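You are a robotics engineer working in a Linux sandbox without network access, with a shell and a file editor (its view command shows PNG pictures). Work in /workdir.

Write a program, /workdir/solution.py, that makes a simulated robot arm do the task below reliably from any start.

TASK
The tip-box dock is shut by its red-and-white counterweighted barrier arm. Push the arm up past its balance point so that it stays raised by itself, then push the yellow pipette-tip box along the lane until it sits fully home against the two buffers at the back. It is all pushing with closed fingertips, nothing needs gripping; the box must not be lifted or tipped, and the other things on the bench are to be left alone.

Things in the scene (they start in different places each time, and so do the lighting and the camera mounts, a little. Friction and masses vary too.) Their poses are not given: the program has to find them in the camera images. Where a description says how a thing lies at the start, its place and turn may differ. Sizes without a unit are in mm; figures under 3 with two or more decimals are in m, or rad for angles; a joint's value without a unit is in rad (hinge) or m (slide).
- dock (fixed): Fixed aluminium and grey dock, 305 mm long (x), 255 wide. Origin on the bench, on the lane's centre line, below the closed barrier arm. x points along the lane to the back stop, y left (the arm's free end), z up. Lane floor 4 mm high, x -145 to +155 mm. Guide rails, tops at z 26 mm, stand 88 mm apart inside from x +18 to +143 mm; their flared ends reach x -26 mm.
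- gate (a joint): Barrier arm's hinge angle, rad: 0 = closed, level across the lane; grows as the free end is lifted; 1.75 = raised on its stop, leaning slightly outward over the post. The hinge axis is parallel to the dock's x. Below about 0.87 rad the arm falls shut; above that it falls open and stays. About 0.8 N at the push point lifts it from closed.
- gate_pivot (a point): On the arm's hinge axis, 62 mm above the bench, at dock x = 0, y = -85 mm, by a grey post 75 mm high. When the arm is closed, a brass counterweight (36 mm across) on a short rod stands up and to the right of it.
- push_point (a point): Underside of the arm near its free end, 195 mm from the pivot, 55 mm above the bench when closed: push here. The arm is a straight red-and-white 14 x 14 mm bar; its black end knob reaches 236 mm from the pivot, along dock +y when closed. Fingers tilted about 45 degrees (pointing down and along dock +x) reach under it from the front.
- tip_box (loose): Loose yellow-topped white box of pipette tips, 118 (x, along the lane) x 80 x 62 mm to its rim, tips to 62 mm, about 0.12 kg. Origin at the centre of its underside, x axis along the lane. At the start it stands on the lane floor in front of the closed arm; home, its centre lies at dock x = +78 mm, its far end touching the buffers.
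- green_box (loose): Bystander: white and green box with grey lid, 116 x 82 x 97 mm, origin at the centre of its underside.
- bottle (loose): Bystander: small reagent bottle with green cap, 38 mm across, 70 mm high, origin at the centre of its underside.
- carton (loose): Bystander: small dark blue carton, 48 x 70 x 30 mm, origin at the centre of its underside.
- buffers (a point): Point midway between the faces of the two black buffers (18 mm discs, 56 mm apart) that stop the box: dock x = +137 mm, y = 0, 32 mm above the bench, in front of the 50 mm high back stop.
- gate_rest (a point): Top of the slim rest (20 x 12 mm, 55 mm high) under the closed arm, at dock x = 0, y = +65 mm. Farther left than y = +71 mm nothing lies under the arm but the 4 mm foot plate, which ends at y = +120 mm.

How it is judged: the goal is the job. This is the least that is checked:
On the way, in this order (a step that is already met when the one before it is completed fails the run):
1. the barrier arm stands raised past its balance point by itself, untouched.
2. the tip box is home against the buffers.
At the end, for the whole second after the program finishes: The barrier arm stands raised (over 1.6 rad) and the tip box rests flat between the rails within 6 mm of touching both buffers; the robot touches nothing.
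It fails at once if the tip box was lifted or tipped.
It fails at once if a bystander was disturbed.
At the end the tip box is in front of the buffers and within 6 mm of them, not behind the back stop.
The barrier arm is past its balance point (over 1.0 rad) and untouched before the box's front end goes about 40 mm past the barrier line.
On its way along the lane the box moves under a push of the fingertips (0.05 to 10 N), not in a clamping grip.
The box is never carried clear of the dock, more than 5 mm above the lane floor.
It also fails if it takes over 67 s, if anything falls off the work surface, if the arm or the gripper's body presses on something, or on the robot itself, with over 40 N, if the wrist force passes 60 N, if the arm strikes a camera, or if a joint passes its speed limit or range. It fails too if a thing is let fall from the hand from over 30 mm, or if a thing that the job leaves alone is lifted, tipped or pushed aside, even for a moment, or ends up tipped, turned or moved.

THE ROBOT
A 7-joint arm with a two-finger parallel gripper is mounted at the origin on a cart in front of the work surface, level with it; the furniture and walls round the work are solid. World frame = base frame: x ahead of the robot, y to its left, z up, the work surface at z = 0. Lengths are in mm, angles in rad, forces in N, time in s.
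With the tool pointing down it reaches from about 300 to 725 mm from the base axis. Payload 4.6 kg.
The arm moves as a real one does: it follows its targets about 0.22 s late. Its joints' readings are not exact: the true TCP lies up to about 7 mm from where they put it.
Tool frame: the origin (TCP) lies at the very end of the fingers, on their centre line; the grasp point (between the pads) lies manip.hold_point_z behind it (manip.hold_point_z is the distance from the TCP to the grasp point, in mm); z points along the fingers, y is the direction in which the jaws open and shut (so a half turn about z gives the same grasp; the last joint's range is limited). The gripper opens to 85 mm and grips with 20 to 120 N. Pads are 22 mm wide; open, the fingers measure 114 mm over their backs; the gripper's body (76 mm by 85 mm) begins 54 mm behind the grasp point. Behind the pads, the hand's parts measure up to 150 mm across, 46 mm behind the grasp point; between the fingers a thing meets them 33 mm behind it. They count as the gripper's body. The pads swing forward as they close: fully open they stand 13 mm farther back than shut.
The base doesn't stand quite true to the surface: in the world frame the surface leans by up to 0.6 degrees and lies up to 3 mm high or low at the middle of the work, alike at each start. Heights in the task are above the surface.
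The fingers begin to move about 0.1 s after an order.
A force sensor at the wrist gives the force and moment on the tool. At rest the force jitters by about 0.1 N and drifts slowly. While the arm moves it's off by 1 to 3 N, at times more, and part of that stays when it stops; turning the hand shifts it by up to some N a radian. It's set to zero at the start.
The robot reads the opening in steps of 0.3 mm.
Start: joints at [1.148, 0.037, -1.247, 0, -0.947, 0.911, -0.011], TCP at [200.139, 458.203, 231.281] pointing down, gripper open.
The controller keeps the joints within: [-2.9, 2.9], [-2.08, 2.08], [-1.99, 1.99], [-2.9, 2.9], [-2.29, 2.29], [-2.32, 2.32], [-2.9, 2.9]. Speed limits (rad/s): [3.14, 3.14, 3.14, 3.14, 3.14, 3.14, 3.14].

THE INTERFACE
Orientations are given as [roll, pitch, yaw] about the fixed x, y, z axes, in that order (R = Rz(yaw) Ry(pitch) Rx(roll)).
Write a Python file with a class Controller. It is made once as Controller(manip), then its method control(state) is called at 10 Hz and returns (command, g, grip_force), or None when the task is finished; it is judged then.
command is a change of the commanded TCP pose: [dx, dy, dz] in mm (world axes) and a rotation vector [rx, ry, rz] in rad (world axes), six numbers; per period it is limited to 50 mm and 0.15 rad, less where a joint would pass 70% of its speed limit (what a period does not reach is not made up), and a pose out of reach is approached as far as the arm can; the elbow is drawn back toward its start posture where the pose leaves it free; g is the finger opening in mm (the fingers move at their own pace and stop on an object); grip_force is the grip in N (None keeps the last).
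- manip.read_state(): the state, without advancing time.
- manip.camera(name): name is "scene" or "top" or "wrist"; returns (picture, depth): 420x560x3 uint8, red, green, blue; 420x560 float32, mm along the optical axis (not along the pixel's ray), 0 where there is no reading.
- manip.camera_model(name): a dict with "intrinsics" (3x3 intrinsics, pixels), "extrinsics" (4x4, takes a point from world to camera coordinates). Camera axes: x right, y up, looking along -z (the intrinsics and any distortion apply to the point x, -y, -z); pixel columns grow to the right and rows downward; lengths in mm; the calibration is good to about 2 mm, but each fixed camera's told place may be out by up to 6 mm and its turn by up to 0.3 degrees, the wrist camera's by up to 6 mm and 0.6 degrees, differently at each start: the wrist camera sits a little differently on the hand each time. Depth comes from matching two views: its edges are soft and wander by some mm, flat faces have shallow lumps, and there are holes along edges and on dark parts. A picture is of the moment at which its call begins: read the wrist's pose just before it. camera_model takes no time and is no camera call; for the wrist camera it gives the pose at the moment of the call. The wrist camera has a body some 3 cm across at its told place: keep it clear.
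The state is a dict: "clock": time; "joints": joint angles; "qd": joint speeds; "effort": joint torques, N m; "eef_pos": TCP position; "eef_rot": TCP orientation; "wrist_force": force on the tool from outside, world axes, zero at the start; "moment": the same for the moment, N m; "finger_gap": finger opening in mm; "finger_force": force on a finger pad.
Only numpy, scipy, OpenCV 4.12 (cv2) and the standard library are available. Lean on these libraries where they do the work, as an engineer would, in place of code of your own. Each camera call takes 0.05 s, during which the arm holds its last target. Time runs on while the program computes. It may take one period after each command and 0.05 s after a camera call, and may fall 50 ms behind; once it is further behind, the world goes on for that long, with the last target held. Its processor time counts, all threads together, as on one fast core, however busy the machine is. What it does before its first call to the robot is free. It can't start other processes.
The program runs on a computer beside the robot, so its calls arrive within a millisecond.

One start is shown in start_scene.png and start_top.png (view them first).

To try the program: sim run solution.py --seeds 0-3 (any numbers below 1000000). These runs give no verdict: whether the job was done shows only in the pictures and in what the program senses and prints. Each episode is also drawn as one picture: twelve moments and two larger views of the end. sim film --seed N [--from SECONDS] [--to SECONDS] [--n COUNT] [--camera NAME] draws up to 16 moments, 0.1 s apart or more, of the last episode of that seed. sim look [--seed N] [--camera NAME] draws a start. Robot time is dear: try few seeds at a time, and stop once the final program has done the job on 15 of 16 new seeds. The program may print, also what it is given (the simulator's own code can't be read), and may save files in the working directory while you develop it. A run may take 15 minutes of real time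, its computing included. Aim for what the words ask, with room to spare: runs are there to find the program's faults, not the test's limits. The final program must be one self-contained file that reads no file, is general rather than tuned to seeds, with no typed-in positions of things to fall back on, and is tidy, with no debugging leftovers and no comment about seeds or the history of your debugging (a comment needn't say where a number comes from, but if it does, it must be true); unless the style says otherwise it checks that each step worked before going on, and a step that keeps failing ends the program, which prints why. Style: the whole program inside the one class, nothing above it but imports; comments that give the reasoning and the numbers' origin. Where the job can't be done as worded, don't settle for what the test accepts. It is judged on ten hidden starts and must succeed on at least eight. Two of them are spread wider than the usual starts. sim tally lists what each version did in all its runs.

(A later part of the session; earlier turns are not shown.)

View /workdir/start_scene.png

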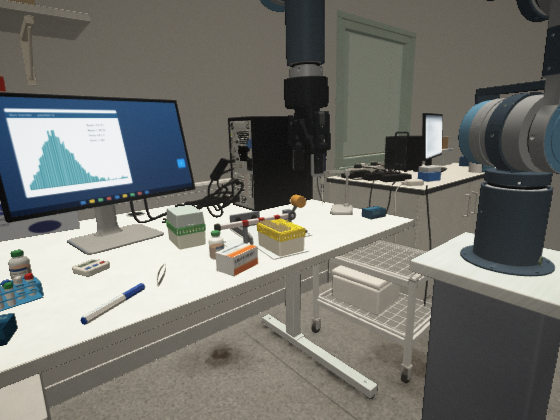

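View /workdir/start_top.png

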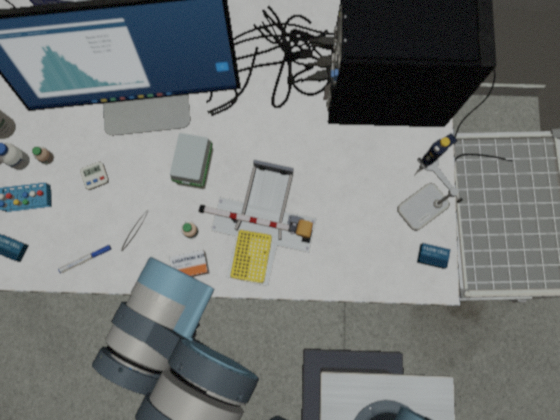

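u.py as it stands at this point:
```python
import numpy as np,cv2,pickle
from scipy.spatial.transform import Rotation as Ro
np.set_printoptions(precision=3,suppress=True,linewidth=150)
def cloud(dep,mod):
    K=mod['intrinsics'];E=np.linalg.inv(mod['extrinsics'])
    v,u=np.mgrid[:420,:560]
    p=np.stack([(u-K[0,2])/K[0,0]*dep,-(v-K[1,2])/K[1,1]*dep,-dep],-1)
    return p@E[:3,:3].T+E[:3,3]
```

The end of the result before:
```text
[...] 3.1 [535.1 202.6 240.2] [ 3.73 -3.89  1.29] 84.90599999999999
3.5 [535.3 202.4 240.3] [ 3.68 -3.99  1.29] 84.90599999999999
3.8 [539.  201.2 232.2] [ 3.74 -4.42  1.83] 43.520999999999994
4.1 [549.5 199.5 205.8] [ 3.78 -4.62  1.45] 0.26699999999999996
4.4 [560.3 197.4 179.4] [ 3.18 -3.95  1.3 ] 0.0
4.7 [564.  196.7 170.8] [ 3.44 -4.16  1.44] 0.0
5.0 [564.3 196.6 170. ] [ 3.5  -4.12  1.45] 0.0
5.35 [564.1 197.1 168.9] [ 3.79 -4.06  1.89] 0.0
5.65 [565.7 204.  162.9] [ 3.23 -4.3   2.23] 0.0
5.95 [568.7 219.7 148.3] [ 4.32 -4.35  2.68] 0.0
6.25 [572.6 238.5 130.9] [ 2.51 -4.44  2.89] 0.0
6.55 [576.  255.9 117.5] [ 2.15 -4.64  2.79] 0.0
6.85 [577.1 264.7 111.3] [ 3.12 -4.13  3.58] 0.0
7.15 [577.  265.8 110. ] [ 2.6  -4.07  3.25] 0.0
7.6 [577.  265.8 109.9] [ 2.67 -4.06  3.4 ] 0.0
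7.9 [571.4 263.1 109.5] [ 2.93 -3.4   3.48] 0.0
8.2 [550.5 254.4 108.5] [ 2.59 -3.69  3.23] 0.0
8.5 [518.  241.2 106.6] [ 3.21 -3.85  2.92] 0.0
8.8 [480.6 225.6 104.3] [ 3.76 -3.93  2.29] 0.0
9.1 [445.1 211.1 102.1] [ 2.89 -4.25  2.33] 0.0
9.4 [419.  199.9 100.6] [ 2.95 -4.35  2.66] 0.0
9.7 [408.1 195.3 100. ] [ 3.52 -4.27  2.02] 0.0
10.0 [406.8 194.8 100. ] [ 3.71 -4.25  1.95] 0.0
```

```bash
cd /workdir; cat > solution.py <<'E'
import itertools

import cv2
import numpy as np
from scipy.spatial.transform import Rotation, Slerp


class Controller:
    """Raises the dock's barrier arm, then pushes the tip box home, with closed fingertips.

    The top camera only tells where to look. Whatever the fingers act on is measured with the
    wrist camera, corrected by its own view of the fingertips, so that the errors of the mount
    and of the joint readings mostly cancel. The job is one generator that yields a command per
    period. Units are mm, rad, N and s; positions are in the dock frame unless called "world".
    """

    class Failure(Exception):
        """A step could not be done; the message says why."""

    PERIOD = 0.1
    TRIES = 3
    LAST_TRY_AT = 50.0      # a further try takes some 15 s of the 67 s allowed

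    # Sizes from the task description.
    PIVOT = np.array([-85.0, 62.0])     # (y, z) of the hinge axis
    BAR_TOP = 69.0                      # axis height plus half the 14 mm bar
    REST_CORNERS = np.array([[-10.0, 71.0, 55.0], [10.0, 71.0, 55.0]])
    RAISED = 1.6
    BOX_SIZE = np.array([118.0, 80.0])
    BOX_TOP = 66.0                      # 62 mm box on the 4 mm lane floor
    BOX_HOME = 78.0
    PAD_HALF_WIDTH = 11.0

    # Centres of the closed bar's three red stripes, measured in wrist-camera pictures.
    STRIPES_Y = np.array([-35.0, 15.0, 65.0])

    # The closed hand as boxes: (from, to) behind the TCP, half size in tool x, in tool y. The
    # first three were measured with the wrist camera, the fourth is an estimate of the linkage
    # beyond its view, the last is the gripper's body as described.
    HAND = ((0, 33, 11, 14), (33, 50, 14, 38), (50, 73, 19, 55), (73, 105, 13, 65),
            (73, 200, 38, 43))

    # From a fit of the TCP pose to the joint readings: the shoulder's place, and the last pitch
    # joint's distance behind the TCP. With that joint under about 330 mm from the shoulder, a
    # hand tilted for the lift runs the elbow and wrist into their limits; 380 leaves room.
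    SHOULDER = np.array([0.0, 0.0, 295.0])
    WRIST_BEHIND_TCP = 368.0
    ROOMY_REACH = 380.0

    # Lift. At 45 degrees the fingertips' upper edge is 8 mm ahead of the TCP and the knuckles
    # are 16 mm behind it, so LIFT_X puts the bar's front face (x = -7) midway between them. At
    # LIFT_Z the fingers pass about 10 mm over the foot plate and 14 mm under the bar.
    ENTRY_X, LIFT_X, LIFT_Z, HOVER_Z = -32.0, -3.0, 21.0, 105.0
    CONTACT_ABOVE_TCP = 20.0    # where the fingers' sloping top crosses the bar's front face
    LIFT_ANGLE = 1.1            # of that point; the bar rides ahead of it, and balances at 0.87

    # Push. A slight tilt makes the fingertips lead the knuckles and points the camera almost
    # straight down. Contact is level with the buffers, so seating the box cannot tip it.
    PUSH_TILT = np.radians(15.0)
    PUSH_Z = 30.0
    SEAT_FORCE = 2.5            # over sliding friction; several times the sensor's jitter
    HOME_TOLERANCE = 3.0        # half of the 6 mm allowed

    def __init__(self, manip):
        self.manip = manip
        self.state = manip.read_state()
        self.target = self.tcp_pose(self.state)     # commanded pose, world
        self.mount_error = np.zeros(3)              # of the wrist camera, tool frame
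        self.origin, self.axes = None, None         # the dock frame in the world
        self.job = self.run()

    def control(self, state):
        self.state = state
        try:
            return next(self.job), 0.0, 40.0        # the fingers stay shut throughout
        except StopIteration:
            print("Done: the barrier is raised and the tip box is home.")
        except self.Failure as reason:
            print(f"Stopped: {reason}.")
        return None

    # ------------------------------------------------------------------ the job

    def run(self):
        self.locate_roughly()
        yield from self.attempt("raising the barrier", self.raise_barrier)
        yield from self.attempt("pushing the box home", self.push_box)

    def attempt(self, name, step):
        """Repeat a step that returns its complaint, or None once it has seen that it worked."""
        for _ in range(self.TRIES):
            complaint = yield from step()
            if complaint is None:
                return
            print(f"{name}: {complaint}")
            if self.state["clock"] > self.LAST_TRY_AT:
                break
        raise self.Failure(f"{name} keeps failing: {complaint}")

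    def raise_barrier(self):
        # From here the wrist camera sees the whole bar and the bench beside its free end.
        yield from self.travel([-75, 50, 230], self.hand(self.PUSH_TILT))
        if self.state["finger_gap"] > 2:
            return "the fingers are not shut"
        if not self.calibrate_mount():
            return "the fingertips are not where the wrist camera should see them"
        hsv, points = self.wrist_view()
        if not self.locate_dock(hsv, points):
            return "the closed bar's three stripes are not in view"
        y, hand, clearance = self.plan_lift(self.to_dock(points))
        if clearance < 3:
            return "there is no room for the hand beside the box"

        # The arm's error changes with its posture, so measure again in the working posture.
        hover = [self.ENTRY_X, y, self.HOVER_Z]
        yield from self.travel(hover, hand)
        if not self.refine_dock():
            return "the stripes are not where the first look put them"

        entry = np.array([self.ENTRY_X, y, self.LIFT_Z])
        under = np.array([self.LIFT_X, y, self.LIFT_Z])
        for point, speed in ((entry, 50), (under, 25)):
            if not (yield from self.move([point], hand, speed, force_limit=6)):
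                yield from self.travel(hover, hand, via=[self.here() + [-10, 0, 5]])
                return "the fingers met something on the way under the bar"

        arc = self.lift_arc(under)
        free = yield from self.move(arc, hand, 70, force_limit=10)
        if free and (yield from self.barrier_comes_to_rest_raised()):
            yield from self.travel(arc[-1] + [-50, 0, 0], hand)
            return None
        # Go back the way we came, so that a bar still lying on the fingers is set down gently.
        way_down = [p for p in arc[::-1] if p[2] < self.here()[2]]
        yield from self.travel(hover, hand, via=way_down + [entry], speed=70)
        return "the bar did not stay up" if free else "the bar resisted"

    def barrier_comes_to_rest_raised(self):
        """The fingers stop 0.4 rad short of RAISED, so a bar seen there is standing by itself."""
        sightings = 0
        for _ in range(10):
            yield from self.wait(0.2)
            sightings = sightings + 1 if self.barrier_is_raised(*self.wrist_view()) else 0
            if sightings == 2:
                return True
        return False

    def push_box(self):
        hand = self.hand(self.PUSH_TILT)
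        if (yield from self.look_at_box(hand)) is None:
            return "the tip box is not in view"
        centre, yaw = self.box
        lead = self.PAD_HALF_WIDTH * np.cos(self.PUSH_TILT)     # fingertip edge ahead of the TCP
        rear = centre - self.BOX_SIZE[0] / 2 * np.array([np.cos(yaw), np.sin(yaw)])
        touch = np.array([rear[0] - lead, rear[1], self.PUSH_Z])
        seat = np.array([self.BOX_HOME - self.BOX_SIZE[0] / 2 - lead, 0, self.PUSH_Z])
        start = touch - [14, 0, 0]
        yield from self.travel([*start[:2], self.HOVER_Z], hand, settle=False)
        complaint = yield from self.stroke(start, touch, seat, hand)

        # Back away from the box before rising, so that the fingers cannot drag its end up.
        back = self.here() - [12, 0, 0]
        yield from self.travel([*back[:2], self.HOVER_Z], hand, via=[back], speed=80, settle=False)
        self.box = (np.array([back[0] + 12 + lead + self.BOX_SIZE[0] / 2, 0]), 0.0)
        view = yield from self.look_at_box(hand)
        if view is None:
            return "the tip box is not in view after the push"
        if not self.barrier_is_raised(*view):
            raise self.Failure("the barrier is no longer seen raised")
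        (x, y), yaw = self.box
        print(f"box centre at dock ({x:.1f}, {y:.1f}) mm, turned {np.degrees(yaw):.1f} degrees")
        # Between the rails the box has 4 mm of play to each side; 2 more are for the camera.
        if complaint is None and (x < self.BOX_HOME - self.HOME_TOLERANCE or abs(y) > 6):
            return "the box met resistance but is not seen at home"
        return complaint

    def stroke(self, start, touch, seat, hand):
        """Come down behind the box, push it along the lane and feel for the buffers."""
        if not (yield from self.move([start], hand, 60, force_limit=6)):
            return "the fingers met something on the way down behind the box"
        # Start at the middle of the box's end and steer to the centre line, where the flared
        # rails gather its front. Stop 7 mm short: more than the measurement can be out.
        short = seat - [7, 0, 0]
        if touch[0] < short[0]:
            path = [touch, [(touch[0] + short[0]) / 2, 0, self.PUSH_Z], short]
            if not (yield from self.move(path, hand, 30, force_limit=6)):
                return "the box jammed in the lane"
        # The arm is stiff and runs 0.22 s late; only a creep keeps the force well under 10 N.
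        if (yield from self.move([seat + [7, 0, 0]], hand, 3, self.SEAT_FORCE, smooth=False)):
            return "the buffers were not felt"
        return None

    def look_at_box(self, hand):
        """Update self.box from straight above it; returns the view, or None if it is not found."""
        # The camera, 35 mm ahead of the TCP, is over the box's rear half: it sees no side wall,
        # and the fingers hide none of the top.
        yield from self.travel([self.box[0][0] - 68, 0, 200], hand)
        hsv, points = self.wrist_view()
        box = self.find_box(hsv, self.wrist_model(), self.origin[2] + self.BOX_TOP, 8)
        if box is None:
            return None
        centre, yaw = box
        self.box = self.to_dock(centre)[:2], yaw - self.axes.as_euler("xyz")[2]
        return hsv, points

    # ------------------------------------------------------------------ planning

    def hand(self, tilt, lean=0.0):
        """Hand orientation in the dock frame: fingers tilted from straight down toward +x, camera
        on the far side. A lean swings the wrist to the left about the hinge's direction, which
        leaves every part of the hand as far from the bar's plane as it was."""
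        return Rotation.from_euler("xyx", [np.pi, -tilt, -lean])

    def plan_lift(self, points):
        """Choose the spot under the bar and the hand's posture that leave room round the hand
        and keep the wrist far enough out from the shoulder. Returns (y, hand, clearance)."""
        points = points[np.isfinite(points[..., 0])]
        x, y, z = points.T
        bar = (np.abs(x) < 16) & (y < 160)
        standing = (z > 12) & (z < 160) & (x > -200) & (x < 60) & (y > 10) & (y < 260) & ~bar
        # Depth blurs across edges and strews stray points there: keep well-filled cells only.
        cells, counts = np.unique(np.round(points[standing] / 4), axis=0, return_counts=True)
        obstacles = np.vstack([cells[counts >= 5] * 4, self.REST_CORNERS])

        options = []
        for tilt, lean in itertools.product((45, 40), range(-10, 31, 5)):
            hand = self.hand(*np.radians([tilt, lean]))
            for y in (100, 105, 110, 115, 120):
                stops = np.array([[self.ENTRY_X, y, self.LIFT_Z], [self.LIFT_X, y, self.LIFT_Z]])
                local = hand.inv().apply((obstacles - stops[:, None]).reshape(-1, 3))
                clearance = self.distance_to_hand(local)
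                wrist = self.to_world(stops[0] - hand.apply([0, 0, self.WRIST_BEHIND_TCP]))
                reach = np.linalg.norm(wrist - self.SHOULDER)
                # Clearance counts most, then reach, then nearness to the described posture.
                cost = (4 * max(0, 15 - clearance) + 0.3 * max(0, self.ROOMY_REACH - reach)
                        + 0.2 * abs(lean) + 0.5 * (45 - tilt) + 0.1 * abs(y - 110))
                options.append((cost, y, hand, clearance))
        return min(options, key=lambda option: option[0])[1:]

    def distance_to_hand(self, local):
        """Least distance from points in the tool frame to the closed hand."""
        gaps = (np.abs(local + [0, 0, (near + far) / 2]) - [half_x, half_y, (far - near) / 2]
                for near, far, half_x, half_y in self.HAND)
        return min(np.linalg.norm(np.maximum(gap, 0), axis=1).min() for gap in gaps)

    def lift_arc(self, start):
        """TCP path that carries the contact point round the hinge, so that it hardly slides."""
        centre = self.PIVOT - [0, self.CONTACT_ABOVE_TCP]
        dy, dz = start[1:] - centre
        angles = np.linspace(np.arctan2(dz, dy), self.LIFT_ANGLE, 25)
        yz = centre + np.hypot(dy, dz) * np.c_[np.cos(angles), np.sin(angles)]
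        return np.c_[np.full(len(yz), start[0]), yz]

    # ------------------------------------------------------------------ seeing

    def locate_roughly(self):
        """Guess the dock frame from the box, which stands on the lane just short of the bar."""
        for _ in range(self.TRIES):
            model = self.manip.camera_model("top")
            picture, depth = self.manip.camera("top")
            hsv = self.balanced_hsv(picture, self.cloud(depth, model))
            box = self.find_box(hsv, model, self.BOX_TOP, 25)
            if box is not None:
                centre, yaw = box
                self.axes = Rotation.from_euler("z", yaw)
                # Half the box, half the bar and a gap between them make about 80 mm.
                self.origin = centre + self.axes.apply([80, 0, -self.BOX_TOP])
                self.box = np.array([-80.0, 0.0]), 0.0
                return
        raise self.Failure("the top camera does not see the tip box")

    def calibrate_mount(self):
        """Find how far the wrist camera misplaces the edge of the closed pads that faces it."""
        self.mount_error = np.zeros(3)
        position, rotation = self.tcp_pose(self.manip.read_state())
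        model = self.wrist_model()
        depth = self.manip.camera("wrist")[1]
        # The fingertips are about 155 mm from the camera; at this height nothing else is as near.
        near = (depth > 0) & (depth < 170)
        outline = cv2.medianBlur(near.astype(np.uint8), 5) > 0
        rows = np.flatnonzero(outline.sum(axis=1) >= 18)    # half the pads' 36 px width
        if len(rows) < 40:
            return False
        top = rows[0]
        column = np.nonzero(outline[top + 2:top + 8])[1].mean()
        # Depth is poor on the edge itself: cut the edge's ray with the pads' flat side instead.
        patch = self.cloud(depth, model)[top + 6:top + 36, int(column) - 10:int(column) + 11]
        side = np.nanmedian(rotation.inv().apply(patch.reshape(-1, 3) - position)[:, 0])
        eye, ray = self.rays(model, column, top - 0.5)
        eye, ray = rotation.inv().apply([eye - position, ray])
        error = eye + ray * (side - eye[0]) / ray[0] - [self.PAD_HALF_WIDTH, 0, 0]
        if not np.linalg.norm(error) < 15:      # 6 mm and 0.6 degrees cannot explain more
            return False
        self.mount_error = error
        return True

    def locate_dock(self, hsv, points):
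        """Set the dock frame from three red patches in a row, spaced like the bar's stripes."""
        stripes = sorted(self.stripe_tops(hsv, points), key=lambda p: self.to_dock(p)[1])
        for row in map(np.array, itertools.combinations(stripes, 3)):
            dx, dy, _ = row[2] - row[0]
            axes = Rotation.from_euler("z", np.arctan2(-dx, dy))
            origins = row - axes.apply([[0, y, self.BAR_TOP] for y in self.STRIPES_Y])
            if np.ptp(origins, axis=0).max() < 5:
                self.origin, self.axes = origins.mean(axis=0), axes
                return True
        return False

    def refine_dock(self):
        """Shift the dock frame onto the stripe nearest the fingers, seen from close by."""
        expected = self.to_world([0, self.STRIPES_Y[-1], self.BAR_TOP])
        for stripe in self.stripe_tops(*self.wrist_view()):
            if np.linalg.norm(stripe - expected) < 12:
                self.origin = self.origin + stripe - expected
                return True
        return False

    def stripe_tops(self, hsv, points):
        """World centres of the upper faces of the red patches near the closed bar's height."""
        red = self.red(hsv) & (np.abs(points[..., 2] - self.BAR_TOP) < 25)
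        count, labels, stats, _ = cv2.connectedComponentsWithStats(red.astype(np.uint8))
        tops = []
        for label in range(1, count):
            if stats[label, cv2.CC_STAT_AREA] >= 60:    # a stripe covers 250 px or more
                patch = points[labels == label]
                tops.append(patch[patch[:, 2] > np.percentile(patch[:, 2], 75) - 2.5].mean(axis=0))
        return tops

    def barrier_is_raised(self, hsv, points):
        """Read the hinge angle from the red points that lie in the bar's plane."""
        stripes = self.to_dock(points[self.red(hsv)])
        dy, dz = (stripes[:, 1:] - self.PIVOT).T
        radius = np.hypot(dy, dz)
        on_bar = (np.abs(stripes[:, 0]) < 15) & (radius > 35) & (radius < 170)
        if on_bar.sum() < 30:
            return False
        # The camera sees the face that looks over the lane, 7 mm off the bar's centre line.
        angles = np.arctan2(dz, dy)[on_bar] + 7 / radius[on_bar]
        return np.median(angles) > self.RAISED

    def find_box(self, hsv, model, height, size_tolerance):
        """World centre and yaw of the yellow rectangle that has the box's size when laid in the
        plane of its top. Colour edges are much sharper than depth edges, so depth is not used."""
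        # The box's hue is about 26, the brass counterweight's about 19.
        yellow = cv2.inRange(hsv, (22, 80, 60), (38, 255, 255))
        yellow = cv2.morphologyEx(yellow, cv2.MORPH_CLOSE, np.ones((3, 3), np.uint8))
        outlines = cv2.findContours(yellow, cv2.RETR_EXTERNAL, cv2.CHAIN_APPROX_NONE)[0]
        for outline in sorted(outlines, key=cv2.contourArea, reverse=True):
            eye, rays = self.rays(model, *outline[:, 0].T)
            flat = eye + rays * (height - eye[2]) / rays[:, 2:]
            centre, size, degrees = cv2.minAreaRect(flat[:, :2].astype(np.float32))
            if np.abs(np.sort(size)[::-1] - self.BOX_SIZE).max() < size_tolerance:
                degrees += 90 * (size[0] < size[1])
                # Of the long side's two directions, the lane's leads away from the robot.
                return np.array([*centre, height]), np.radians((degrees + 90) % 180 - 90)
        return None

    def wrist_view(self):
        """Colours (HSV) and world points of a wrist picture."""
        model = self.wrist_model()
        picture, depth = self.manip.camera("wrist")
        points = self.cloud(depth, model)
        return self.balanced_hsv(picture, points), points

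    def wrist_model(self):
        """The wrist camera's model, with the mount error taken out."""
        model = self.manip.camera_model("wrist")
        shift = np.eye(4)
        shift[:3, 3] = self.tcp_pose(self.manip.read_state())[1].apply(self.mount_error)
        return {**model, "extrinsics": model["extrinsics"] @ shift}

    @staticmethod
    def balanced_hsv(picture, points):
        """HSV with the light's tint and strength taken out: the white bench is the reference."""
        bench = picture[np.abs(points[..., 2]) < 15]
        gain = 180 / np.maximum(np.median(bench, axis=0), 20) if len(bench) > 1000 else 1.0
        return cv2.cvtColor(np.clip(picture * gain, 0, 255).astype(np.uint8), cv2.COLOR_RGB2HSV)

    @staticmethod
    def red(hsv):
        hue, saturation, value = cv2.split(hsv)
        return ((hue < 8) | (hue > 170)) & (saturation > 80) & (value > 40)

    @staticmethod
    def rays(model, u, v):
        """The camera's world position, and the pixels' rays scaled to unit depth."""
        k, pose = model["intrinsics"], np.linalg.inv(model["extrinsics"])
        x, y = (u - k[0, 2]) / k[0, 0], (v - k[1, 2]) / k[1, 1]
        return pose[:3, 3], np.stack([x, -y, -np.ones_like(x)], axis=-1) @ pose[:3, :3].T

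    def cloud(self, depth, model):
        """The world point of each pixel, NaN where there is no reading."""
        v, u = np.indices(depth.shape)
        eye, rays = self.rays(model, u, v)
        return eye + rays * np.where(depth > 0, depth, np.nan)[..., None]

    # ------------------------------------------------------------------ moving

    @staticmethod
    def tcp_pose(state):
        return np.array(state["eef_pos"]), Rotation.from_euler("xyz", state["eef_rot"])

    def to_world(self, points):
        return self.origin + np.asarray(points) @ self.axes.as_matrix().T

    def to_dock(self, points):
        return (points - self.origin) @ self.axes.as_matrix()

    def here(self):
        return self.to_dock(self.state["eef_pos"])

    def wait(self, seconds):
        for _ in range(round(seconds / self.PERIOD)):
            yield np.zeros(6)

    def command(self, position, rotation):
        """The change that takes the commanded pose to this world pose."""
        change = np.r_[position - self.target[0], (rotation * self.target[1].inv()).as_rotvec()]
        self.target = position, rotation
        return change

    def travel(self, point, hand, via=(), speed=150, settle=True):
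        """A move through free space, where any contact is a reason to stop for good."""
        if not (yield from self.move([*via, point], hand, speed, 20, settle=settle)):
            raise self.Failure("the hand met something in what should be free space")

    def move(self, path, hand, speed, force_limit, smooth=True, settle=True):
        """Follow a polyline at a mean speed while turning to an orientation. Returns False, at
        once, if the wrist force changes by more than the limit."""
        rotation = self.axes * hand
        corners = np.vstack([self.target[0], self.to_world(np.array(path, float))])
        lengths = np.r_[0, np.cumsum(np.linalg.norm(np.diff(corners, axis=0), axis=1))]
        turn = Slerp([0, 1], Rotation.concatenate([self.target[1], rotation]))
        # Turning at 0.5 rad/s keeps the joints below the speed at which commands are cut short.
        duration = max(lengths[-1] / speed, (rotation * self.target[1].inv()).magnitude() / 0.5)
        shares = np.linspace(0, 1, int(duration / self.PERIOD) + 2)[1:]
        if smooth:
            shares = shares * shares * (3 - 2 * shares)

        # The sensor's offset wanders with the arm's pose, so each move takes its own zero.
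        zero = np.array(self.state["wrist_force"])
        for share in np.r_[shares, np.ones(4 if settle else 0)]:    # 4 periods outlast the lag
            position = np.array([np.interp(share * lengths[-1], lengths, c) for c in corners.T])
            yield self.command(position, turn(share))
            if np.linalg.norm(self.state["wrist_force"] - zero) > force_limit:
                # Take back the part of the command that the arm has not yet carried out.
                yield self.command(*self.tcp_pose(self.state))
                return False
        if settle:
            yield from self.arrive(corners[-1], rotation)
        return True

    def arrive(self, position, rotation):
        """Check that the arm got there, and make up for any command that was cut short."""
        for _ in range(self.TRIES):
            actual = self.tcp_pose(self.state)
            if (np.linalg.norm(position - actual[0]) < 2
                    and (rotation * actual[1].inv()).magnitude() < 0.02):
                return
            yield from self.wait(0.4)
            self.target = self.tcp_pose(self.state)
            yield self.command(position, rotation)
            yield from self.wait(0.5)
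        raise self.Failure("a pose is out of the arm's reach")
E
cat > mkdbg.py <<'E'
import sys
src=open('solution.py').read()
src+='''
import pickle,os
_C=Controller
class Controller(_C):
    def __init__(s,m):
        s.log=[];s.views=[];super().__init__(m)
    def control(s,st):
        r=super().control(st)
        s.log.append((st,None if s.origin is None else s.to_dock(st['eef_pos'])))
        if r is None:
            q=np.array([l[0]['joints'] for l in s.log]);print('qmin',q.min(0).round(2),'qmax',q.max(0).round(2))
            pickle.dump((s.log,s.views),open('data/run_%d_%d.pkl'%tuple(s.o0[:2]),'wb'))
        return r
    def wrist_view(s):
        v=super().wrist_view();s.views.append((v[0],s.to_dock(v[1]).astype('f')));return v
    def locate_dock(s,*a):
        r=super().locate_dock(*a);s.o0=s.origin.copy();print('mount',s.mount_error.round(1),'dock',s.origin.round(1),s.axes.as_euler('xyz',degrees=True)[2].round(1));return r
    def refine_dock(s):
        o=s.origin;r=super().refine_dock();print('refine',s.axes.inv().apply(s.origin-o).round(1));return r
    def plan_lift(s,p):
        r=super().plan_lift(p);w=s.to_world(np.array([-32,r[0],21])-r[1].apply([0,0,368]))
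        print('plan y',r[0],'z axis',r[1].apply([0,0,1]).round(2),'clear',round(r[2],1),'reach',round(np.linalg.norm(w-s.SHOULDER)));return r
    def look_at_box(s,h):
        r=yield from super().look_at_box(h);print('box',s.box[0].round(1),round(np.degrees(s.box[1]),1));return r
    def move(s,path,hand,speed,force_limit,**k):
        n=len(s.log);r=yield from super().move(path,hand,speed,force_limit,**k)
        if force_limit<20:
            F=np.array([l[0]['wrist_force'] for l in s.log[n:]]+[s.state['wrist_force']]);F=np.linalg.norm(F-F[0],axis=1)
            print('  t%.1f'%s.state['clock'],r,s.here().round(1),'Fmax %.1f'%F.max())
        return r
'''
open('dbg.py','w').write(src)
E
python3 mkdbg.py; sim run dbg.py --seeds 0-1
```

```text
seed 0: ran (30.7 s)
  peaks (forces smoothed over 0.04 s; joint_speed as a share of its limit): {'wrist_N': 6.26, 'joint_speed': 0.34}
  printed:
    mount [-3.2  1.9 -6.1] dock [569.5 163.2  -3.1] -10.4
    plan y 120 z axis [ 0.71 -0.06 -0.7 ] clear 15.0 reach 471
    refine [-0.7  0.3  0.8]
      t6.9 True [-31.9 120.1  21.3] Fmax 1.0
      t8.5 True [ -3.1 120.1  21.1] Fmax 0.7
      t12.5 True [ -2.9   8.7 225.7] Fmax 1.7
    box [-76.    5.8] 1.8
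      t17.8 True [-159.5    4.2   30.5] Fmax 1.2
      t23.6 True [ 1.7  0.3 30.4] Fmax 1.1
      t27.1 False [11.  0. 30.] Fmax 6.1
    box [80.5 -0.4] -0.2
    box centre at dock (80.5, -0.4) mm, turned -0.2 degrees
    Done: the barrier is raised and the tip box is home.
    qmin [ 0.37 -0.41 -1.95 -0.94 -1.09  0.24 -0.01] qmax [ 1.15  0.24 -1.25  0.   -0.67  0.91  1.64]
seed 1: ran (31.3 s)
  peaks (forces smoothed over 0.04 s; joint_speed as a share of its limit): {'wrist_N': 6.08, 'joint_speed': 0.35}
  printed:
    mount [-2.1 -4.4 -5. ] dock [544.2 144.5  -2.4] 7.8
    plan y 110 z axis [ 0.71 -0.24 -0.66] clear 16.5 reach 379
    refine [-1.1  2.6 -0.3]
      t6.9 True [-31.9 110.1  21.3] Fmax 1.2
      t8.5 True [ -3.  110.1  21.1] Fmax 0.8
      t12.3 True [ -2.9   4.2 216.9] Fmax 1.6
    box [-82.1  -3.8] -0.3
      t17.8 True [-165.5   -3.4   30.4] Fmax 1.8
      t23.8 True [ 1.4  0.1 30.1] Fmax 1.1
      t27.8 False [12.   0.  29.6] Fmax 5.8
    box [80.7 -0.1] -0.1
    box centre at dock (80.7, -0.1) mm, turned -0.1 degrees
    Done: the barrier is raised and the tip box is home.
    qmin [ 0.28 -0.45 -1.99 -1.02 -1.71 -0.38 -0.01] qmax [ 1.21  0.26 -1.25  0.   -0.78  0.91  1.51]
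seed 0 drawn, picture: /workdir/pics/film_6_0.png
seed 1 drawn, picture: /workdir/pics/film_6_1.png
2 run
```

View /workdir/pics/film_6_1.png

```bash
cd /workdir; cat > vr.py <<'E'
from u import *
import sys
log,views=pickle.load(open(sys.argv[1],'rb'))
t0,t1=float(sys.argv[2]),float(sys.argv[3]);z=None
for s,p in log:
    if t0<s['clock']<t1:
        z=s['wrist_force'] if z is None else z
        print(round(s['clock'],1),p.round(1),(s['wrist_force']-z).round(1))
ims=[cv2.cvtColor(v[0],cv2.COLOR_HSV2BGR) for v in views];ims=ims[:3]+ims[-3:]
cv2.imwrite('m.png',np.vstack([np.hstack(ims[:3]),np.hstack(ims[3:])]))
h,D=views[-1];x,y,z=D.transpose(2,0,1)
print('stop',np.percentile(x[(z>45)&(z<53)&(x>143)&(abs(y)<45)],[1,50,99]), 'top z',np.percentile(z[(x>25)&(x<130)&(abs(y)<36)],[10,50,90]))
E
ls data; python3 vr.py data/run_544_144.pkl 23 29
```

View /workdir/m.png

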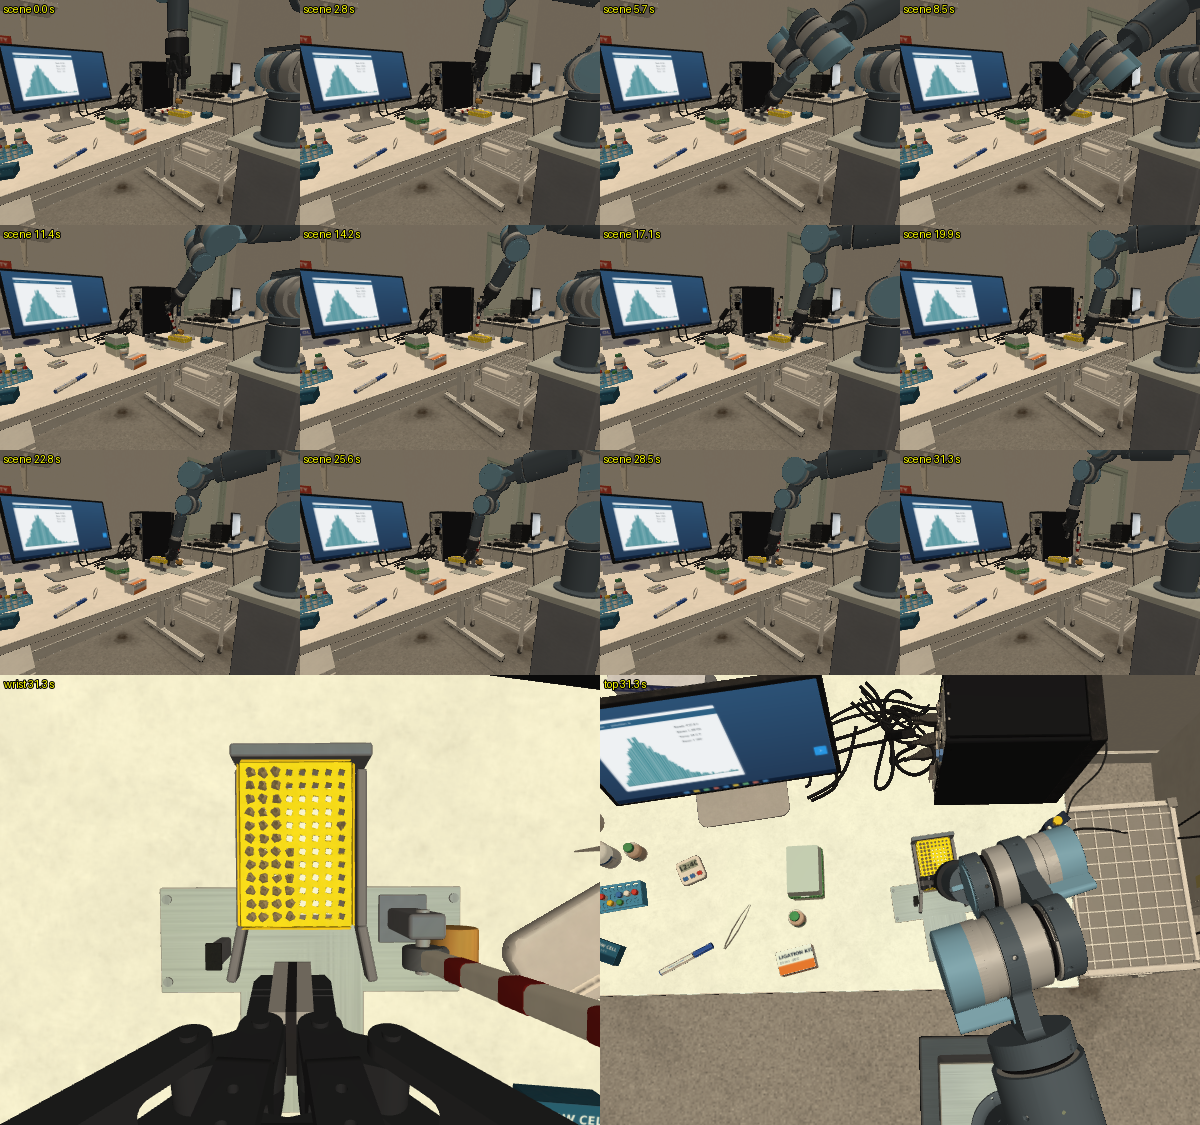

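```text
ax.pkl
cap0.pkl
kin.pkl
run_544_144.pkl
run_569_163.pkl
w0.pkl
w1.pkl
w2.pkl
23.1 [-2.7  0.1 30.1] [0. 0. 0.]
23.1 [-1.2  0.1 30.3] [-0.1 -0.3 -0.3]
23.2 [ 0.3  0.2 30.7] [ 0.2 -0.4 -0.2]
23.4 [ 1.1  0.2 30.6] [-0.1 -0.3  0.4]
23.4 [ 1.2  0.1 30.1] [ 0.  -0.   0.3]
23.6 [ 1.4  0.1 30. ] [ 0.2 -0.2  0.5]
23.6 [ 1.4  0.1 30.1] [-0.1 -0.3 -0. ]
23.8 [ 1.4  0.1 30.1] [ 0.2 -0.1 -0.2]
23.9 [ 1.4  0.1 30.1] [ 0.2 -0.4 -0.2]
23.9 [ 1.6  0.1 30.1] [ 0.3  0.2 -0.3]
24.1 [ 1.8  0.1 30.1] [ 0.1 -0.2 -0.4]
24.1 [ 2.1  0.1 30.1] [ 0.2 -0.2 -0.5]
24.2 [ 2.3  0.1 30.1] [ 0.3 -0.2 -0.2]
24.4 [ 2.6  0.1 30.1] [ 0.1 -0.4  0. ]
24.4 [ 2.9  0.1 30.1] [ 0.1 -0.2 -0.2]
24.6 [ 3.2  0.1 30.1] [ 0.3 -0.1 -0.5]
24.6 [ 3.5  0.1 30.1] [ 0.1  0.1 -0.5]
24.8 [ 3.8  0.1 30.1] [ 0.3  0.  -0.7]
24.9 [ 4.1  0.1 30.1] [ 0.5 -0.4 -0.3]
24.9 [ 4.4  0.1 30.2] [ 0.2 -0.2 -0.4]
25.1 [ 4.7  0.1 30.1] [ 0.1 -0.2 -0.4]
25.1 [ 5.   0.1 30.2] [ 0.2 -0.3 -0.2]
25.2 [ 5.3  0.1 30.2] [ 0.4 -0.2 -0.3]
25.4 [ 5.6  0.1 30.1] [ 0.1 -0.5 -0.3]
25.4 [ 5.9  0.1 30.1] [ 0.3 -0.4 -0.3]
25.6 [ 6.2  0.1 30.1] [ 0.2 -0.3 -0.7]
25.6 [ 6.5  0.1 30.1] [ 0.3 -0.1 -0.3]
25.8 [ 6.8  0.1 30.2] [ 0.2 -0.1 -0.5]
25.9 [ 7.1  0.1 30.2] [ 0.6 -0.  -0.4]
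25.9 [ 7.4  0.1 30.3] [ 0.3  0.  -0.1]
26.1 [ 7.8  0.1 30.3] [ 0.5 -0.3 -0.3]
26.1 [ 8.1  0.1 30.4] [ 0.3 -0.2 -0.6]
26.2 [ 8.5  0.1 30.5] [ 0.4 -0.3 -0.6]
26.4 [ 8.7  0.1 30.4] [ 0.2 -0.4  0.1]
26.4 [ 9.   0.1 30.4] [-0.1 -0.3  0.2]
26.6 [ 9.2  0.1 30.3] [-0.  -0.4  0.2]
26.6 [ 9.5  0.1 30.2] [ 0.  -0.4  0.4]
26.8 [ 9.8  0.1 30.2] [-0.  -0.4  0.2]
26.9 [10.1  0.1 30.2] [-0.  -0.3  0.4]
26.9 [10.4  0.1 30.2] [ 0.1 -0.2  0.4]
27.1 [10.7  0.1 30.1] [-0.  -0.1  0.5]
27.1 [10.9  0.1 30.1] [-0.  -0.5  0.2]
27.2 [11.2  0.1 30.1] [-0.1 -0.3  0.4]
27.4 [11.4  0.1 30. ] [-0.  -0.4  0.5]
27.4 [11.6  0.1 29.9] [ 0.2 -0.1 -0.2]
27.6 [11.8  0.  29.8] [-0.7 -0.4  1.1]
27.6 [11.9  0.  29.7] [-2.  -0.7  2. ]
27.8 [12.   0.  29.6] [-3.9 -0.9  3.9]
27.9 [12.   0.  29.7] [-4.7 -1.2  2.6]
27.9 [11.5 -0.  29.9] [ 0.6 -0.3 -0.3]
28.1 [ 9.5 -0.  30.2] [ 1.1  0.  -0.3]
28.1 [ 5.1  0.1 31.6] [ 0.6  0.3 -0.6]
28.2 [ 2.6  0.3 36.6] [ 0.6 -0.4 -0.3]
28.4 [ 0.6  0.1 44.2] [ 0.9 -0.5 -0.8]
28.4 [ 0.4  0.1 54.8] [ 0.7 -0.4 -0.5]
28.6 [ 0.5 -0.  66.2] [ 0.7 -0.9  0. ]
28.6 [ 0.5 -0.1 77.2] [ 0.1 -1.   0.4]
28.8 [ 0.5 -0.3 87. ] [ 0.4 -0.3  0.6]
28.9 [ 0.4 -0.1 95. ] [ 0.7 -0.5  0.1]
28.9 [  0.3   0.  100.4] [ 0.4 -0.  -0.1]
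stop [144.037 149.583 156.19 ] top z [53.541 66.205 68.492]
```

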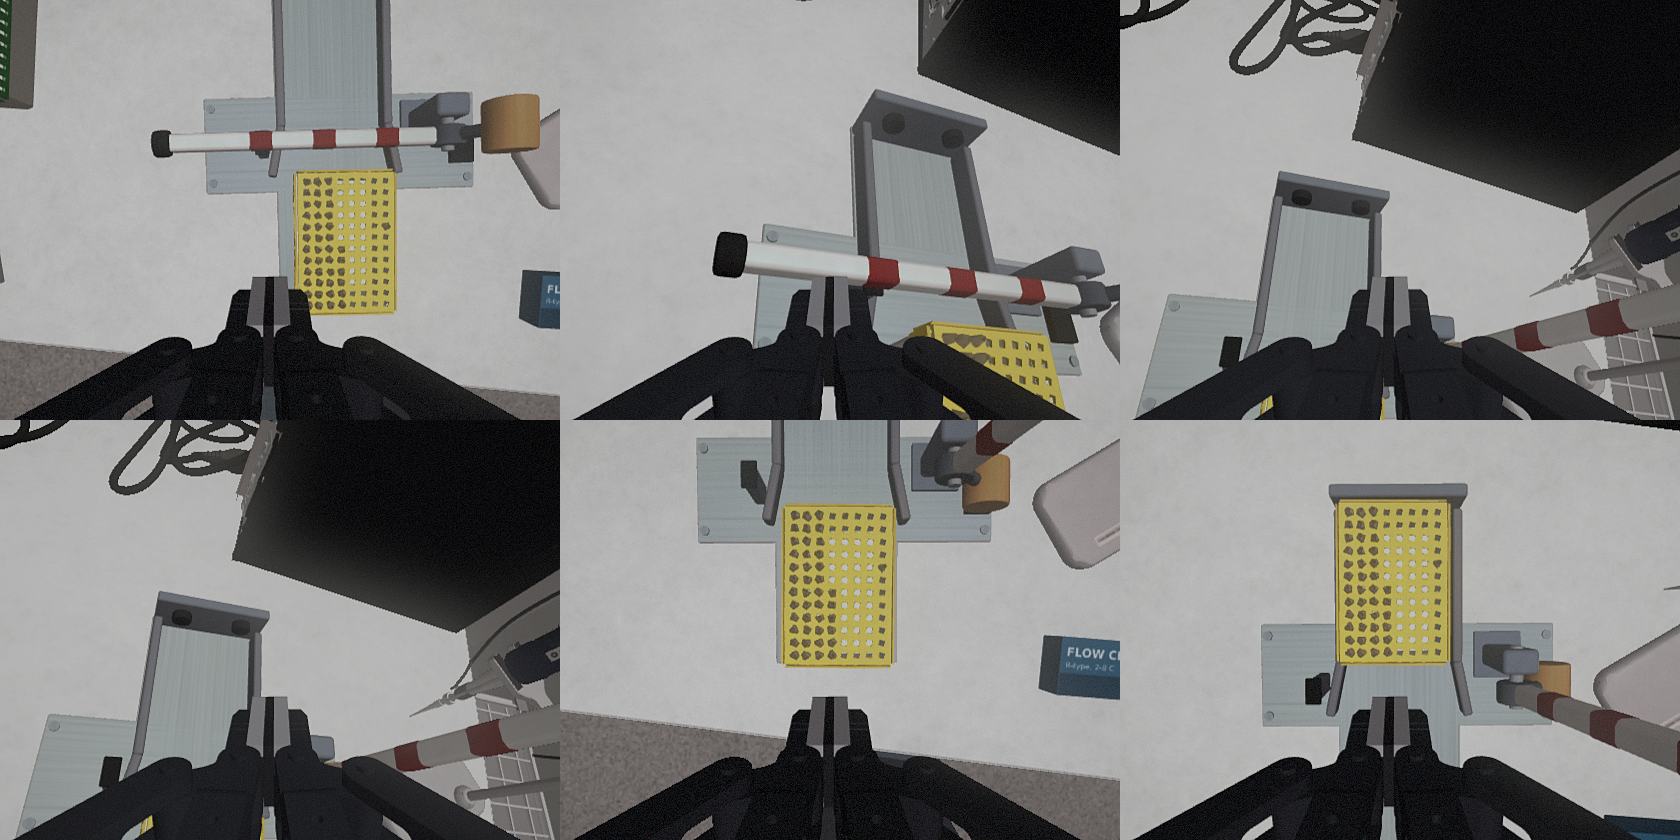

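```bash
cd /workdir; sed -i 's/self.move(\[seat + \[7, 0, 0\]\], hand, 3, /self.move([seat + [10, 0, 0]], hand, 2, /' solution.py; python3 mkdbg.py; for s in 11 20 28 18; do sim run dbg.py --seeds $s; done
```

```text
seed 11: ran (33.5 s)
  peaks (forces smoothed over 0.04 s; joint_speed as a share of its limit): {'wrist_N': 5.13, 'joint_speed': 0.22}
  printed:
    mount [-4.5  1.8 -2.5] dock [510.3 268.8  -1.5] -11.3
    plan y 120 z axis [ 0.64 -0.   -0.77] clear 11.5 reach 516
    refine [-1.2  1.5  0.5]
      t7.1 True [-31.9 120.2  21.4] Fmax 0.8
      t8.7 True [ -3.1 120.1  21.1] Fmax 0.5
      t12.7 True [ -2.9   8.8 225.7] Fmax 1.8
    box [-84.7   3.3] -2.3
      t17.8 True [-168.3    5.9   30.4] Fmax 1.3
      t23.9 True [ 1.4  0.1 30.1] Fmax 1.3
      t29.9 False [12.7 -0.  30. ] Fmax 5.0
    box [81.9 -0.4] -0.0
    box centre at dock (81.9, -0.4) mm, turned -0.0 degrees
    Done: the barrier is raised and the tip box is home.
    qmin [ 0.61 -0.29 -1.9  -0.78 -1.01  0.39 -0.01] qmax [ 1.15  0.32 -1.25  0.   -0.67  0.91  1.68]
seed 11 drawn, picture: /workdir/pics/film_7_11.png
1 run
seed 20: ran (32.8 s)
  peaks (forces smoothed over 0.04 s; joint_speed as a share of its limit): {'wrist_N': 5.1, 'joint_speed': 0.4}
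  printed:
    mount [ 0.6  0.4 -6.2] dock [538.6 269.7  -1.1] -0.7
    plan y 120 z axis [ 0.71  0.06 -0.7 ] clear 11.3 reach 446
    refine [-0.7  1.8  0.6]
      t6.5 True [-31.9 120.1  21.4] Fmax 1.2
      t8.1 True [ -2.9 120.1  21.3] Fmax 0.7
      t12.1 True [ -2.9   8.7 225.7] Fmax 1.5
    box [-81.   -5.8] 4.0
      t17.4 True [-164.4   -9.8   30.4] Fmax 2.1
      t23.4 True [ 1.8  0.4 30.5] Fmax 1.3
      t29.2 False [12.5  0.  30. ] Fmax 4.7
    box [80.8 -1.6] -0.6
    box centre at dock (80.8, -1.6) mm, turned -0.6 degrees
    Done: the barrier is raised and the tip box is home.
    qmin [ 0.55 -0.46 -1.97 -0.96 -1.17  0.1  -0.01] qmax [ 1.15  0.2  -1.25  0.   -0.7   0.91  1.77]
seed 20 drawn, picture: /workdir/pics/film_8_20.png
1 run
seed 28: ran (32.9 s)
  peaks (forces smoothed over 0.04 s; joint_speed as a share of its limit): {'wrist_N': 5.69, 'joint_speed': 0.25}
  printed:
    mount [ 2.9 -2.8 -2.4] dock [ 5.119e+02  2.759e+02 -4.000e-01] -10.6
    plan y 100 z axis [ 0.71 -0.12 -0.7 ] clear 8.0 reach 535
    refine [-2.1  0.2 -0.6]
      t6.9 True [-32.  100.2  21.3] Fmax 0.9
      t8.5 True [ -3.1 100.2  21.1] Fmax 0.6
      t12.2 True [ -2.9  -0.3 208. ] Fmax 1.6
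    box [-85.2  -2.1] 3.6
      t17.6 True [-168.6   -5.7   30.4] Fmax 1.4
      t23.6 True [ 1.4  0.1 30.2] Fmax 1.2
      t29.4 False [11.9  0.  30. ] Fmax 5.3
    box [82.9 -0.8] -0.3
    box centre at dock (82.9, -0.8) mm, turned -0.3 degrees
    Done: the barrier is raised and the tip box is home.
    qmin [ 0.62 -0.25 -1.92 -0.87 -1.01  0.37 -0.01] qmax [ 1.24  0.43 -1.25  0.   -0.71  0.91  1.67]
seed 28 drawn, picture: /workdir/pics/film_9_28.png
1 run
seed 18: ran (33.2 s)
  peaks (forces smoothed over 0.04 s; joint_speed as a share of its limit): {'wrist_N': 4.84, 'joint_speed': 0.33}
  printed:
    mount [-3.2  0.9 -7.6] dock [519.  173.5  -1.3] -9.6
    plan y 120 z axis [ 0.71 -0.06 -0.7 ] clear 15.6 reach 443
    refine [-1.9  1.9 -0.2]
      t6.9 True [-31.9 120.2  21.3] Fmax 1.1
      t8.5 True [ -3.1 120.1  21.1] Fmax 0.5
      t12.5 True [ -2.9   8.7 225.7] Fmax 1.9
    box [-72.2  -0.2] 0.2
      t17.8 True [-155.7   -0.2   30.4] Fmax 1.2
      t23.4 True [ 1.5  0.2 30.1] Fmax 1.0
      t29.6 False [13.  0. 30.] Fmax 4.9
    box [82.8 -1.5] -0.6
    box centre at dock (82.8, -1.5) mm, turned -0.6 degrees
    Done: the barrier is raised and the tip box is home.
    qmin [ 0.43 -0.46 -1.97 -0.92 -1.25  0.06 -0.01] qmax [ 1.15  0.17 -1.25  0.   -0.77  0.91  1.71]
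seed 18 drawn, picture: /workdir/pics/film_10_18.png
1 run
```

```bash
cd /workdir; cat > b.py <<'E'
from u import *
import glob
for f in sorted(glob.glob('data/run_*')):
    log,views=pickle.load(open(f,'rb'));print(f)
    for i in (0,1,-2,-1):
        h,D=views[i];x,y,z=D.transpose(2,0,1)
        pc=lambda a,m,q=[2,50,98]:np.percentile(a[m],q).round(1) if m.sum()>10 else None
        red=((h[...,0]<8)|(h[...,0]>170))&(h[...,1]>80)&(abs(x)<20)&(abs(y)<130)
        yl=(h[...,0]>21)&(h[...,0]<38)&(h[...,1]>80)&(z>58)&(z<70)&(abs(y)<50)
        print('  ',i,'stop',pc(x,(z>46)&(z<53)&(x>143)&(x<165)&(abs(y)<45)),'red',pc(x,red),'box',pc(x,yl,[.3,99.7]),pc(z,yl),'post',pc(x,(z>71)&(z<79)&(x>12)&(x<40)&(y<-65)&(y>-100)),'bench',pc(z,(abs(z)<9)&(abs(x)<100)&(y>125)&(y<160),[50]))
log,views=pickle.load(open('data/run_511_275.pkl','rb'))
h,D=views[0];x,y,z=D.transpose(2,0,1);m=(z>12)&(z<160)&(y>155)&(x<40)&(x>-120);print(np.percentile(D[m],[1,50,99],axis=0))
cv2.imwrite('m.png',np.hstack([cv2.cvtColor(views[i][0],cv2.COLOR_HSV2BGR) for i in (0,1,-1)]))
E
python3 b.py; sim film --seed 28 --from 6 --to 13.5 --n 12 --camera wrist
```

View /workdir/m.png

```text
data/run_510_268.pkl
   0 stop None red [ 9.2 15.  19.8] box [-124.4   -8.9] [58.8 64.3 67.3] post [16.8 24.  39.7] bench [-0.9]
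   1 stop [144.4 147.7 155. ] red [-7.5 -1.6 10. ] box [-74.4 -25.7] [59.4 66.5 69. ] post None bench [0.7]
   -2 stop None red [-4.2 -1.3 12.8] box [-142.6  -25.9] [58.9 65.2 68.1] post [15.6 24.  31.8] bench [0.]
   -1 stop [144.5 150.5 156.4] red [-4.6  7.1 14.8] box [ 24.1 140.8] [58.9 65.3 68.1] post [19.3 27.7 35.4] bench [-0.6]
data/run_511_275.pkl
   0 stop None red [ 8.  14.6 19.9] box [-126.9  -12.1] [58.7 64.3 67.5] post [12.6 30.5 39.5] bench [0.7]
   1 stop [143.7 146.5 154.1] red [-7.6 -2.8 11.4] box [-65.9 -26.6] [58.9 64.4 67.8] post [14.7 22.5 29.1] bench [0.3]
   -2 stop None red [-6.4 -3.6  8.9] box [-143.9  -25.7] [59.2 65.9 68.8] post [15.  20.5 25.5] bench [2.3]
   -1 stop [146.  151.1 157.3] red [-6.2  6.1 14.4] box [ 25.1 142.1] [59.2 66.1 69. ] post [18.4 26.2 33.8] bench [0.5]
data/run_518_173.pkl
   0 stop None red [-5.6  1.  12.4] box [-130.3  -15.7] [58.7 64.  67.4] post [16.5 23.2 30.1] bench [0.1]
   1 stop [144.  146.9 153.6] red [-8.  -2.8 12.5] box [-67.9 -15.6] [59.2 65.2 68.4] post None bench [0.7]
   -2 stop None red [-6.2 -2.3 11.1] box [-129.9  -13.5] [59.2 66.  69. ] post [15.3 23.4 31.6] bench [2.1]
   -1 stop [145.6 151.1 157.1] red [-3.9  8.6 17.4] box [ 24.6 141.8] [59.4 66.2 69.1] post [18.6 26.4 34.6] bench [1.]
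data/run_538_269.pkl
   0 stop None red [ 1.9 10.2 19.3] box [-128.3  -14.2] [58.7 64.4 67.5] post [19.5 27.6 35.3] bench [0.6]
   1 stop [145.1 148.3 155.1] red [-6.4 -1.6 12. ] box [-69.5 -22.1] [59.5 66.5 69.3] post None bench [1.2]
   -2 stop None red [-6.2 -3.2  9.8] box [-139.5  -22.6] [58.9 65.1 68. ] post [14.8 22.1 28.4] bench [1.2]
   -1 stop [143.8 149.8 155.8] red [-4.4  7.3 14.4] box [ 22.7 139.8] [59.  65.3 68.3] post [17.6 25.3 33. ] bench [1.]
data/run_544_144.pkl
   0 stop None red [ 7.4 13.6 19.4] box [-126.   -11.5] [58.6 62.9 66.1] post [12.8 22.1 39.9] bench [-1.8]
   1 stop [145.2 148.4 154.3] red [-7.1 -1.9 12.4] box [-65.7 -23.2] [59.2 65.1 68.1] post [16.6 22.7 30.4] bench [0.1]
   -2 stop None red [-6.3 -2.6 13.3] box [-140.3  -23.3] [59.1 65.7 68.6] post [15.1 23.4 30.5] bench [0.9]
   -1 stop [144.5 149.6 155.5] red [-6.   7.2 16.3] box [ 22.6 140.8] [59.1 66.1 69. ] post [17.6 24.8 31.7] bench [0.4]
data/run_569_163.pkl
   0 stop None red [-5.3  1.1 10.6] box [-131.5  -18.2] [58.5 62.3 65.7] post [16.7 22.2 26.5] bench [-1.2]
   1 stop [145.2 148.3 155.7] red [-6.8 -1.7 10.3] box [-68.7 222. ] [59.4 66.1 68.9] post None bench [1.4]
   -2 stop None red [-7.  -3.6 11.9] box [-134.2  -17.5] [59.  65.5 68.6] post [14.2 22.1 30.1] bench [1.9]
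   -1 stop [143.9 149.1 154.7] red [-8.2  5.5 14.6] box [ 22.5 140.1] [59.  65.4 68.5] post [17.3 24.5 31.4] bench [1.1]
[[-119.603  156.217   13.292]
 [ -82.13   182.751   45.025]
 [  39.469  256.11    95.642]]
picture: /workdir/pics/part_0_28.png
```

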